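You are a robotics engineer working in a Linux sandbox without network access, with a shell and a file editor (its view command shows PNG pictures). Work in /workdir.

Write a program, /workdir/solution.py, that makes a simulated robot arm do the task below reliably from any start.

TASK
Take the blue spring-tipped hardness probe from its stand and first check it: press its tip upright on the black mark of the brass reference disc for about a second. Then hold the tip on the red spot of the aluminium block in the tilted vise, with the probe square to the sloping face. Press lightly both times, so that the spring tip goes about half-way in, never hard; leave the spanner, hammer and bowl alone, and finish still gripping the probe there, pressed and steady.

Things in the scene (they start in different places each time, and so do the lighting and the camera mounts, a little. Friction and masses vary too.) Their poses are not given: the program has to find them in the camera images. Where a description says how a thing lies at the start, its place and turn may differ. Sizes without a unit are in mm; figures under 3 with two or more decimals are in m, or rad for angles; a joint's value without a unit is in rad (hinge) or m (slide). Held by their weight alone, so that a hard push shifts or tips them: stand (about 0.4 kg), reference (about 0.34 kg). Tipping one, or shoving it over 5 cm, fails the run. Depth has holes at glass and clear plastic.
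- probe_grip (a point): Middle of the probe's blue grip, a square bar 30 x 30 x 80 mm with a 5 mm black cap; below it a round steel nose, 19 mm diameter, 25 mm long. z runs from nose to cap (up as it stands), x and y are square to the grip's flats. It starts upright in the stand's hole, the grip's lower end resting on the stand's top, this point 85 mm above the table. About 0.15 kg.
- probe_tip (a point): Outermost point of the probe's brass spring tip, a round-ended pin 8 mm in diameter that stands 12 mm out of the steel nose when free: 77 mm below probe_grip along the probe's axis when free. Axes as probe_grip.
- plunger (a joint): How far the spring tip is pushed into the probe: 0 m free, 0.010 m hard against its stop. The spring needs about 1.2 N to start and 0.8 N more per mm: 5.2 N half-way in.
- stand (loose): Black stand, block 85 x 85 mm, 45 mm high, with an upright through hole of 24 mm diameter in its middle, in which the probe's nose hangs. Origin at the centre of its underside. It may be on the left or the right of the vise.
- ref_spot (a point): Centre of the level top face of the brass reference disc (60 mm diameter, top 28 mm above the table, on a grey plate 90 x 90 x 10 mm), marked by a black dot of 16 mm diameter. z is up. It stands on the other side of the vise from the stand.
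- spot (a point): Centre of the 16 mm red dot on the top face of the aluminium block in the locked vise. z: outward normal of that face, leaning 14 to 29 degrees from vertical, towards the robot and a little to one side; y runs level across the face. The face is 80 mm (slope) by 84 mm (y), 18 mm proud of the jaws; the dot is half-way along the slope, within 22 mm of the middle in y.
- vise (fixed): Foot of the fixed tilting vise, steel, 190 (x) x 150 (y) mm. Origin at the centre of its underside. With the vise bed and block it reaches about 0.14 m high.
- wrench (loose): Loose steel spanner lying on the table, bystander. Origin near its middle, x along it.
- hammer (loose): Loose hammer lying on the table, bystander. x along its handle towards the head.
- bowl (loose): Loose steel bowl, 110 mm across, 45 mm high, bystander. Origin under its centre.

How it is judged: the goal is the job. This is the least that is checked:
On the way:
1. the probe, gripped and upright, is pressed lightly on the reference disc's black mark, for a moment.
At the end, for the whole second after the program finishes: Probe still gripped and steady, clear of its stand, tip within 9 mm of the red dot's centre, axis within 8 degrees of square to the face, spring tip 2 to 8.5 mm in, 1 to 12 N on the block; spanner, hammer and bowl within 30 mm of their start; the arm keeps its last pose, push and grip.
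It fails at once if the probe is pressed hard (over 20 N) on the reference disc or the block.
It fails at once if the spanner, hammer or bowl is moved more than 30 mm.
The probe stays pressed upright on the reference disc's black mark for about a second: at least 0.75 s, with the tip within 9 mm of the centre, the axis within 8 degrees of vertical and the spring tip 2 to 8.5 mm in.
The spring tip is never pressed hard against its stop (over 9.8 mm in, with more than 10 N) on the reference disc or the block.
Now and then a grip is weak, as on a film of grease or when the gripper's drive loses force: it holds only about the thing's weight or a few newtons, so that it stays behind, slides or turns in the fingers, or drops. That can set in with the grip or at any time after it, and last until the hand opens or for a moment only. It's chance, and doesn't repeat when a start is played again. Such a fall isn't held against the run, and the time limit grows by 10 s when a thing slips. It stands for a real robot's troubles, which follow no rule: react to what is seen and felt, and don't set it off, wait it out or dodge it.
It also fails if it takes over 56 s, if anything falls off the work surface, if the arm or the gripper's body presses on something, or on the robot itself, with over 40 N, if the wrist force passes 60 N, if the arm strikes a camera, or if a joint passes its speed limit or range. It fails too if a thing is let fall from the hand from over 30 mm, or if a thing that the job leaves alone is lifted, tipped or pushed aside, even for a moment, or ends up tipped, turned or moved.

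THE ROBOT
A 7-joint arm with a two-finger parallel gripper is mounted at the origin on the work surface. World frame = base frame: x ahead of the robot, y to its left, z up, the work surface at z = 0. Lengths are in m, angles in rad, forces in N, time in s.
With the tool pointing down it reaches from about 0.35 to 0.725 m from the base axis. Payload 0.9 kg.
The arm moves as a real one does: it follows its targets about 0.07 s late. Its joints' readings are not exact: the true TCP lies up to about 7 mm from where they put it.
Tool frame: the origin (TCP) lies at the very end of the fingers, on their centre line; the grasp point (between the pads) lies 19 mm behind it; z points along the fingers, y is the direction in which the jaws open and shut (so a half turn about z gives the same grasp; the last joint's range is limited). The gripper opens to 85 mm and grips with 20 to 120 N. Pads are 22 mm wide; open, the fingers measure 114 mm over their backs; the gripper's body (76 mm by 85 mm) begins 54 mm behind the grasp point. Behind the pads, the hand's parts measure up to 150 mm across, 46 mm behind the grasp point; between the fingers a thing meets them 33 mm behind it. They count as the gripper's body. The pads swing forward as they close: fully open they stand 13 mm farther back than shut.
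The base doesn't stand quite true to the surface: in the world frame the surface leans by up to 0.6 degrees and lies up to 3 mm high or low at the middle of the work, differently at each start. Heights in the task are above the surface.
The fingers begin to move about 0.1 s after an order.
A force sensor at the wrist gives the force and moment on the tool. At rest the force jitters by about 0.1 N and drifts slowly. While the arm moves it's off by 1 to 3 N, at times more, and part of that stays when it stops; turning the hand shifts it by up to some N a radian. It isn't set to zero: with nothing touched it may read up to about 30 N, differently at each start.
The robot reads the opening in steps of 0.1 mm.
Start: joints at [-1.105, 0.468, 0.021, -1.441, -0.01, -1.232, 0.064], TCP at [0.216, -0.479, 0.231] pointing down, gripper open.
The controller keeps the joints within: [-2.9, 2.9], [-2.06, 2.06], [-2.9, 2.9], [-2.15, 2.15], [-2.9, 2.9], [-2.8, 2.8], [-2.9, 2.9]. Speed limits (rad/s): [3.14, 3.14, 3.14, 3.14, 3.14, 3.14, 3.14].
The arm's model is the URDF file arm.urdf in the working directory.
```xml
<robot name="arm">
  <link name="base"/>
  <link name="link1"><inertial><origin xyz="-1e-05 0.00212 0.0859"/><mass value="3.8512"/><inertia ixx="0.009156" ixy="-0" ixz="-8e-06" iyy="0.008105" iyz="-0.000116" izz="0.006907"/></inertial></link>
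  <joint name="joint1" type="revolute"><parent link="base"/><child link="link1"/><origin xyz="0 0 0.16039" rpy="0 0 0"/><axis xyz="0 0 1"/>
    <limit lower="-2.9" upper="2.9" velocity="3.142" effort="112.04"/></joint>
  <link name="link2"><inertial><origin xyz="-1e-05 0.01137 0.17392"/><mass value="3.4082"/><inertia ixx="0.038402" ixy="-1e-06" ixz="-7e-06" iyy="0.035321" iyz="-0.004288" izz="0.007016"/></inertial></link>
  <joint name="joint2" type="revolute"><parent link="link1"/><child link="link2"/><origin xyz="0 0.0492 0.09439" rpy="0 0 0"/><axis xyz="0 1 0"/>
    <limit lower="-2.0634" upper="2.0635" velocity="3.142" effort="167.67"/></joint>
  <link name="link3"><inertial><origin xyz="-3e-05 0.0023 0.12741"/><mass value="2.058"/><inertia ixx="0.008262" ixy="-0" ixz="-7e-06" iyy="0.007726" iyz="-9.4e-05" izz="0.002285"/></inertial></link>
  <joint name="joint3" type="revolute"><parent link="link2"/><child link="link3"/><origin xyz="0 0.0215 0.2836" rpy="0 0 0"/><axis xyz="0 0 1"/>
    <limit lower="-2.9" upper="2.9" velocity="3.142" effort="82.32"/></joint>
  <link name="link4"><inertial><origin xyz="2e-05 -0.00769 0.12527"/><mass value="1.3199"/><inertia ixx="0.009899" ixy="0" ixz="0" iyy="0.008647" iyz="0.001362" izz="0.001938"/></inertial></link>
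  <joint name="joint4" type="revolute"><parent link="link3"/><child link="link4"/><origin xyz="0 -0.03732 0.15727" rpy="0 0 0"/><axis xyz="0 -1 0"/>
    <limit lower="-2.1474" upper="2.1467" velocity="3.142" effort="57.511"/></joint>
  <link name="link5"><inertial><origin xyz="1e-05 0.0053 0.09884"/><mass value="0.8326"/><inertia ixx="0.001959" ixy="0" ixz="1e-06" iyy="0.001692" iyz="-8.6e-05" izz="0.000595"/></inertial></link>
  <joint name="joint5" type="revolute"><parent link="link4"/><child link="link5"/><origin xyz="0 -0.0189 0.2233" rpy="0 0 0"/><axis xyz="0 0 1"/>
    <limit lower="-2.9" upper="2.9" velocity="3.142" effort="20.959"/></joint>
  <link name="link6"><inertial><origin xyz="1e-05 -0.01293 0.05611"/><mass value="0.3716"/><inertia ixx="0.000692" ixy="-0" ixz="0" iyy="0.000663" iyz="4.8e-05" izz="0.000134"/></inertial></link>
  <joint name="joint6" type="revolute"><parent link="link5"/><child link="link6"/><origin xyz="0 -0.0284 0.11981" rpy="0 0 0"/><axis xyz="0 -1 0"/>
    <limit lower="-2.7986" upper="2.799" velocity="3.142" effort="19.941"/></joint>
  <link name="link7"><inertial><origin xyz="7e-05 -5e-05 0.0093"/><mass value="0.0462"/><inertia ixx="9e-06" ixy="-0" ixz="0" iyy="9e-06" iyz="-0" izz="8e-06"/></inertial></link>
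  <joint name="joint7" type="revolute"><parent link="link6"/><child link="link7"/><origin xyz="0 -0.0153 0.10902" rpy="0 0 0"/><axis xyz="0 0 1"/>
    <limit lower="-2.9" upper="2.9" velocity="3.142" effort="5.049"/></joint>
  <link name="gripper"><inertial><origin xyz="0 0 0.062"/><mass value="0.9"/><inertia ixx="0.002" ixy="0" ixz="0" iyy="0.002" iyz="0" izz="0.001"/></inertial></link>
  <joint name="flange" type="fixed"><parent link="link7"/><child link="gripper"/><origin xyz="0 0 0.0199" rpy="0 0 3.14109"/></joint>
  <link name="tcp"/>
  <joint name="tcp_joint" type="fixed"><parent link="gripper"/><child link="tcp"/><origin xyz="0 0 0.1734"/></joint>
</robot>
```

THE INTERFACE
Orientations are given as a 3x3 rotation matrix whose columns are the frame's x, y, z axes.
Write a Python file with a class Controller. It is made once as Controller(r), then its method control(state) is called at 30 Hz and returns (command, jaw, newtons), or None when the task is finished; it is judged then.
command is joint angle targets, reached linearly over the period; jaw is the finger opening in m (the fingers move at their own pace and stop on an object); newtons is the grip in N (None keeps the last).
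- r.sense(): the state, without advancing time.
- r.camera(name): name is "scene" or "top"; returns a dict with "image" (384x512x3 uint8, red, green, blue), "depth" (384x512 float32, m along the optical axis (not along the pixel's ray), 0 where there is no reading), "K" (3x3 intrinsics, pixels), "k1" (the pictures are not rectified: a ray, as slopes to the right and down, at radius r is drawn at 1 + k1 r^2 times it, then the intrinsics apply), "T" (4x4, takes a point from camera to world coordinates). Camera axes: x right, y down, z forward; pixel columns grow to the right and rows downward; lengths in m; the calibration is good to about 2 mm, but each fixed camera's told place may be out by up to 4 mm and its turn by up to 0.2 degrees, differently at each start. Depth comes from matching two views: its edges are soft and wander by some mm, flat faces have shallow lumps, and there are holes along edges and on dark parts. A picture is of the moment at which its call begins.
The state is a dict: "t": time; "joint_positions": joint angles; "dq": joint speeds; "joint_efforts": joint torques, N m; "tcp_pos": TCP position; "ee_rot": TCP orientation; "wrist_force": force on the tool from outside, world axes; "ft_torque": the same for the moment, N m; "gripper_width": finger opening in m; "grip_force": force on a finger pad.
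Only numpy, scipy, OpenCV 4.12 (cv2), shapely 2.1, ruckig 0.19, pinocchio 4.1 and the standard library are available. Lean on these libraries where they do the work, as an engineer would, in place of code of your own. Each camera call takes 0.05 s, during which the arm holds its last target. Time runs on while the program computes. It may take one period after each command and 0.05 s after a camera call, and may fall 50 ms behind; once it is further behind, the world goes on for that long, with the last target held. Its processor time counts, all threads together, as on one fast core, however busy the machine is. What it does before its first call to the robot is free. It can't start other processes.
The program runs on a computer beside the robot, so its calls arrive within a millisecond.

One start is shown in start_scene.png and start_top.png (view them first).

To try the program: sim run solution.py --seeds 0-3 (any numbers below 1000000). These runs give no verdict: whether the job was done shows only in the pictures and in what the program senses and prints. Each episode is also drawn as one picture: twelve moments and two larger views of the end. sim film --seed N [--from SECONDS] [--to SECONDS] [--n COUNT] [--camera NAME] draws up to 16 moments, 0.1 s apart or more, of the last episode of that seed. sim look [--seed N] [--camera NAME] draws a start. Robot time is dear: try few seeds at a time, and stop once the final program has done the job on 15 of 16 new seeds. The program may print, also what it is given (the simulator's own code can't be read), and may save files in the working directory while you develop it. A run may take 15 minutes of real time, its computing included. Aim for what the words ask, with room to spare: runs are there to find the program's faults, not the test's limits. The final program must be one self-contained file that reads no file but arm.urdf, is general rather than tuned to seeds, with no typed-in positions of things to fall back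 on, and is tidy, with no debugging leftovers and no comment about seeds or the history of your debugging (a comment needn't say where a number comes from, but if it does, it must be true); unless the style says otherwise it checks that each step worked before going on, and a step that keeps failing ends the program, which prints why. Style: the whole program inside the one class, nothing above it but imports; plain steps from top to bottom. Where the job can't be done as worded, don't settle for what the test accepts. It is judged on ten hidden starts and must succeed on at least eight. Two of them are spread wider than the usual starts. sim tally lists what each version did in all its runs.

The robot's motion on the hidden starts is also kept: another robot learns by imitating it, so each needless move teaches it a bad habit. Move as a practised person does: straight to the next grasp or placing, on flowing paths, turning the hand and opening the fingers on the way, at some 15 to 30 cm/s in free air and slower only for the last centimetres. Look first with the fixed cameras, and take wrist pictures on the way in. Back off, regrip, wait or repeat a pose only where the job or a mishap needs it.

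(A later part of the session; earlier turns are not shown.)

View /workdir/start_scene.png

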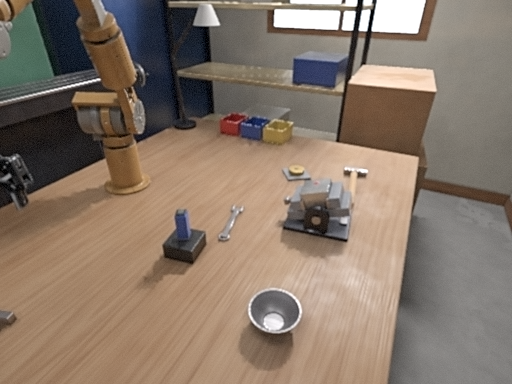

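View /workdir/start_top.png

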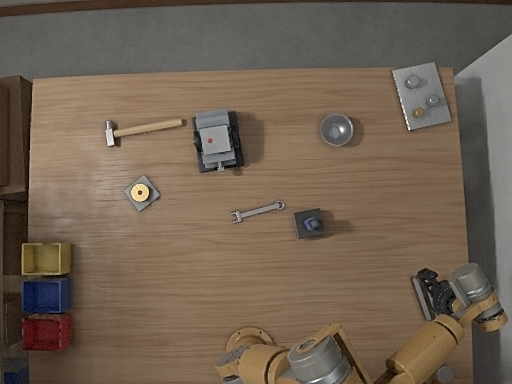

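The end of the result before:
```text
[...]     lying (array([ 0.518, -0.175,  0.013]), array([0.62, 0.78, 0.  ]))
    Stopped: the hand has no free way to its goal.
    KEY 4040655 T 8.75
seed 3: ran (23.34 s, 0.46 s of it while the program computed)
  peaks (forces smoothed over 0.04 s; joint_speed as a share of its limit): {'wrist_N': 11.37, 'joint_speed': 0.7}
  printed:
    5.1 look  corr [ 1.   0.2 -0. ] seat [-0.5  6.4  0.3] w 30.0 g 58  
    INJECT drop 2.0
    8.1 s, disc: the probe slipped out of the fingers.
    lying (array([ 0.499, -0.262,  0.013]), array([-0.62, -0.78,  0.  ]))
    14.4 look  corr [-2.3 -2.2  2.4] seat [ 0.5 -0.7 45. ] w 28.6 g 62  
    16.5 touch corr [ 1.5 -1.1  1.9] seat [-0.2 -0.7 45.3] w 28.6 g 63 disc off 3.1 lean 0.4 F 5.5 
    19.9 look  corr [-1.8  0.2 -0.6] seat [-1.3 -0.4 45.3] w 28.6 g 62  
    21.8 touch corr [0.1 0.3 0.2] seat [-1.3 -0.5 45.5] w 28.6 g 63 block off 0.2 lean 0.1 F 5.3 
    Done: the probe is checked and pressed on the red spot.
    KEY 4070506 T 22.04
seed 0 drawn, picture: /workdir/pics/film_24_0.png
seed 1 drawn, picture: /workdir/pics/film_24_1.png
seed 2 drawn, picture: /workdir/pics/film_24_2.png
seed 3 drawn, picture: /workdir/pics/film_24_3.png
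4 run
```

View /workdir/pics/film_24_2.png

View /workdir/pics/film_24_3.png

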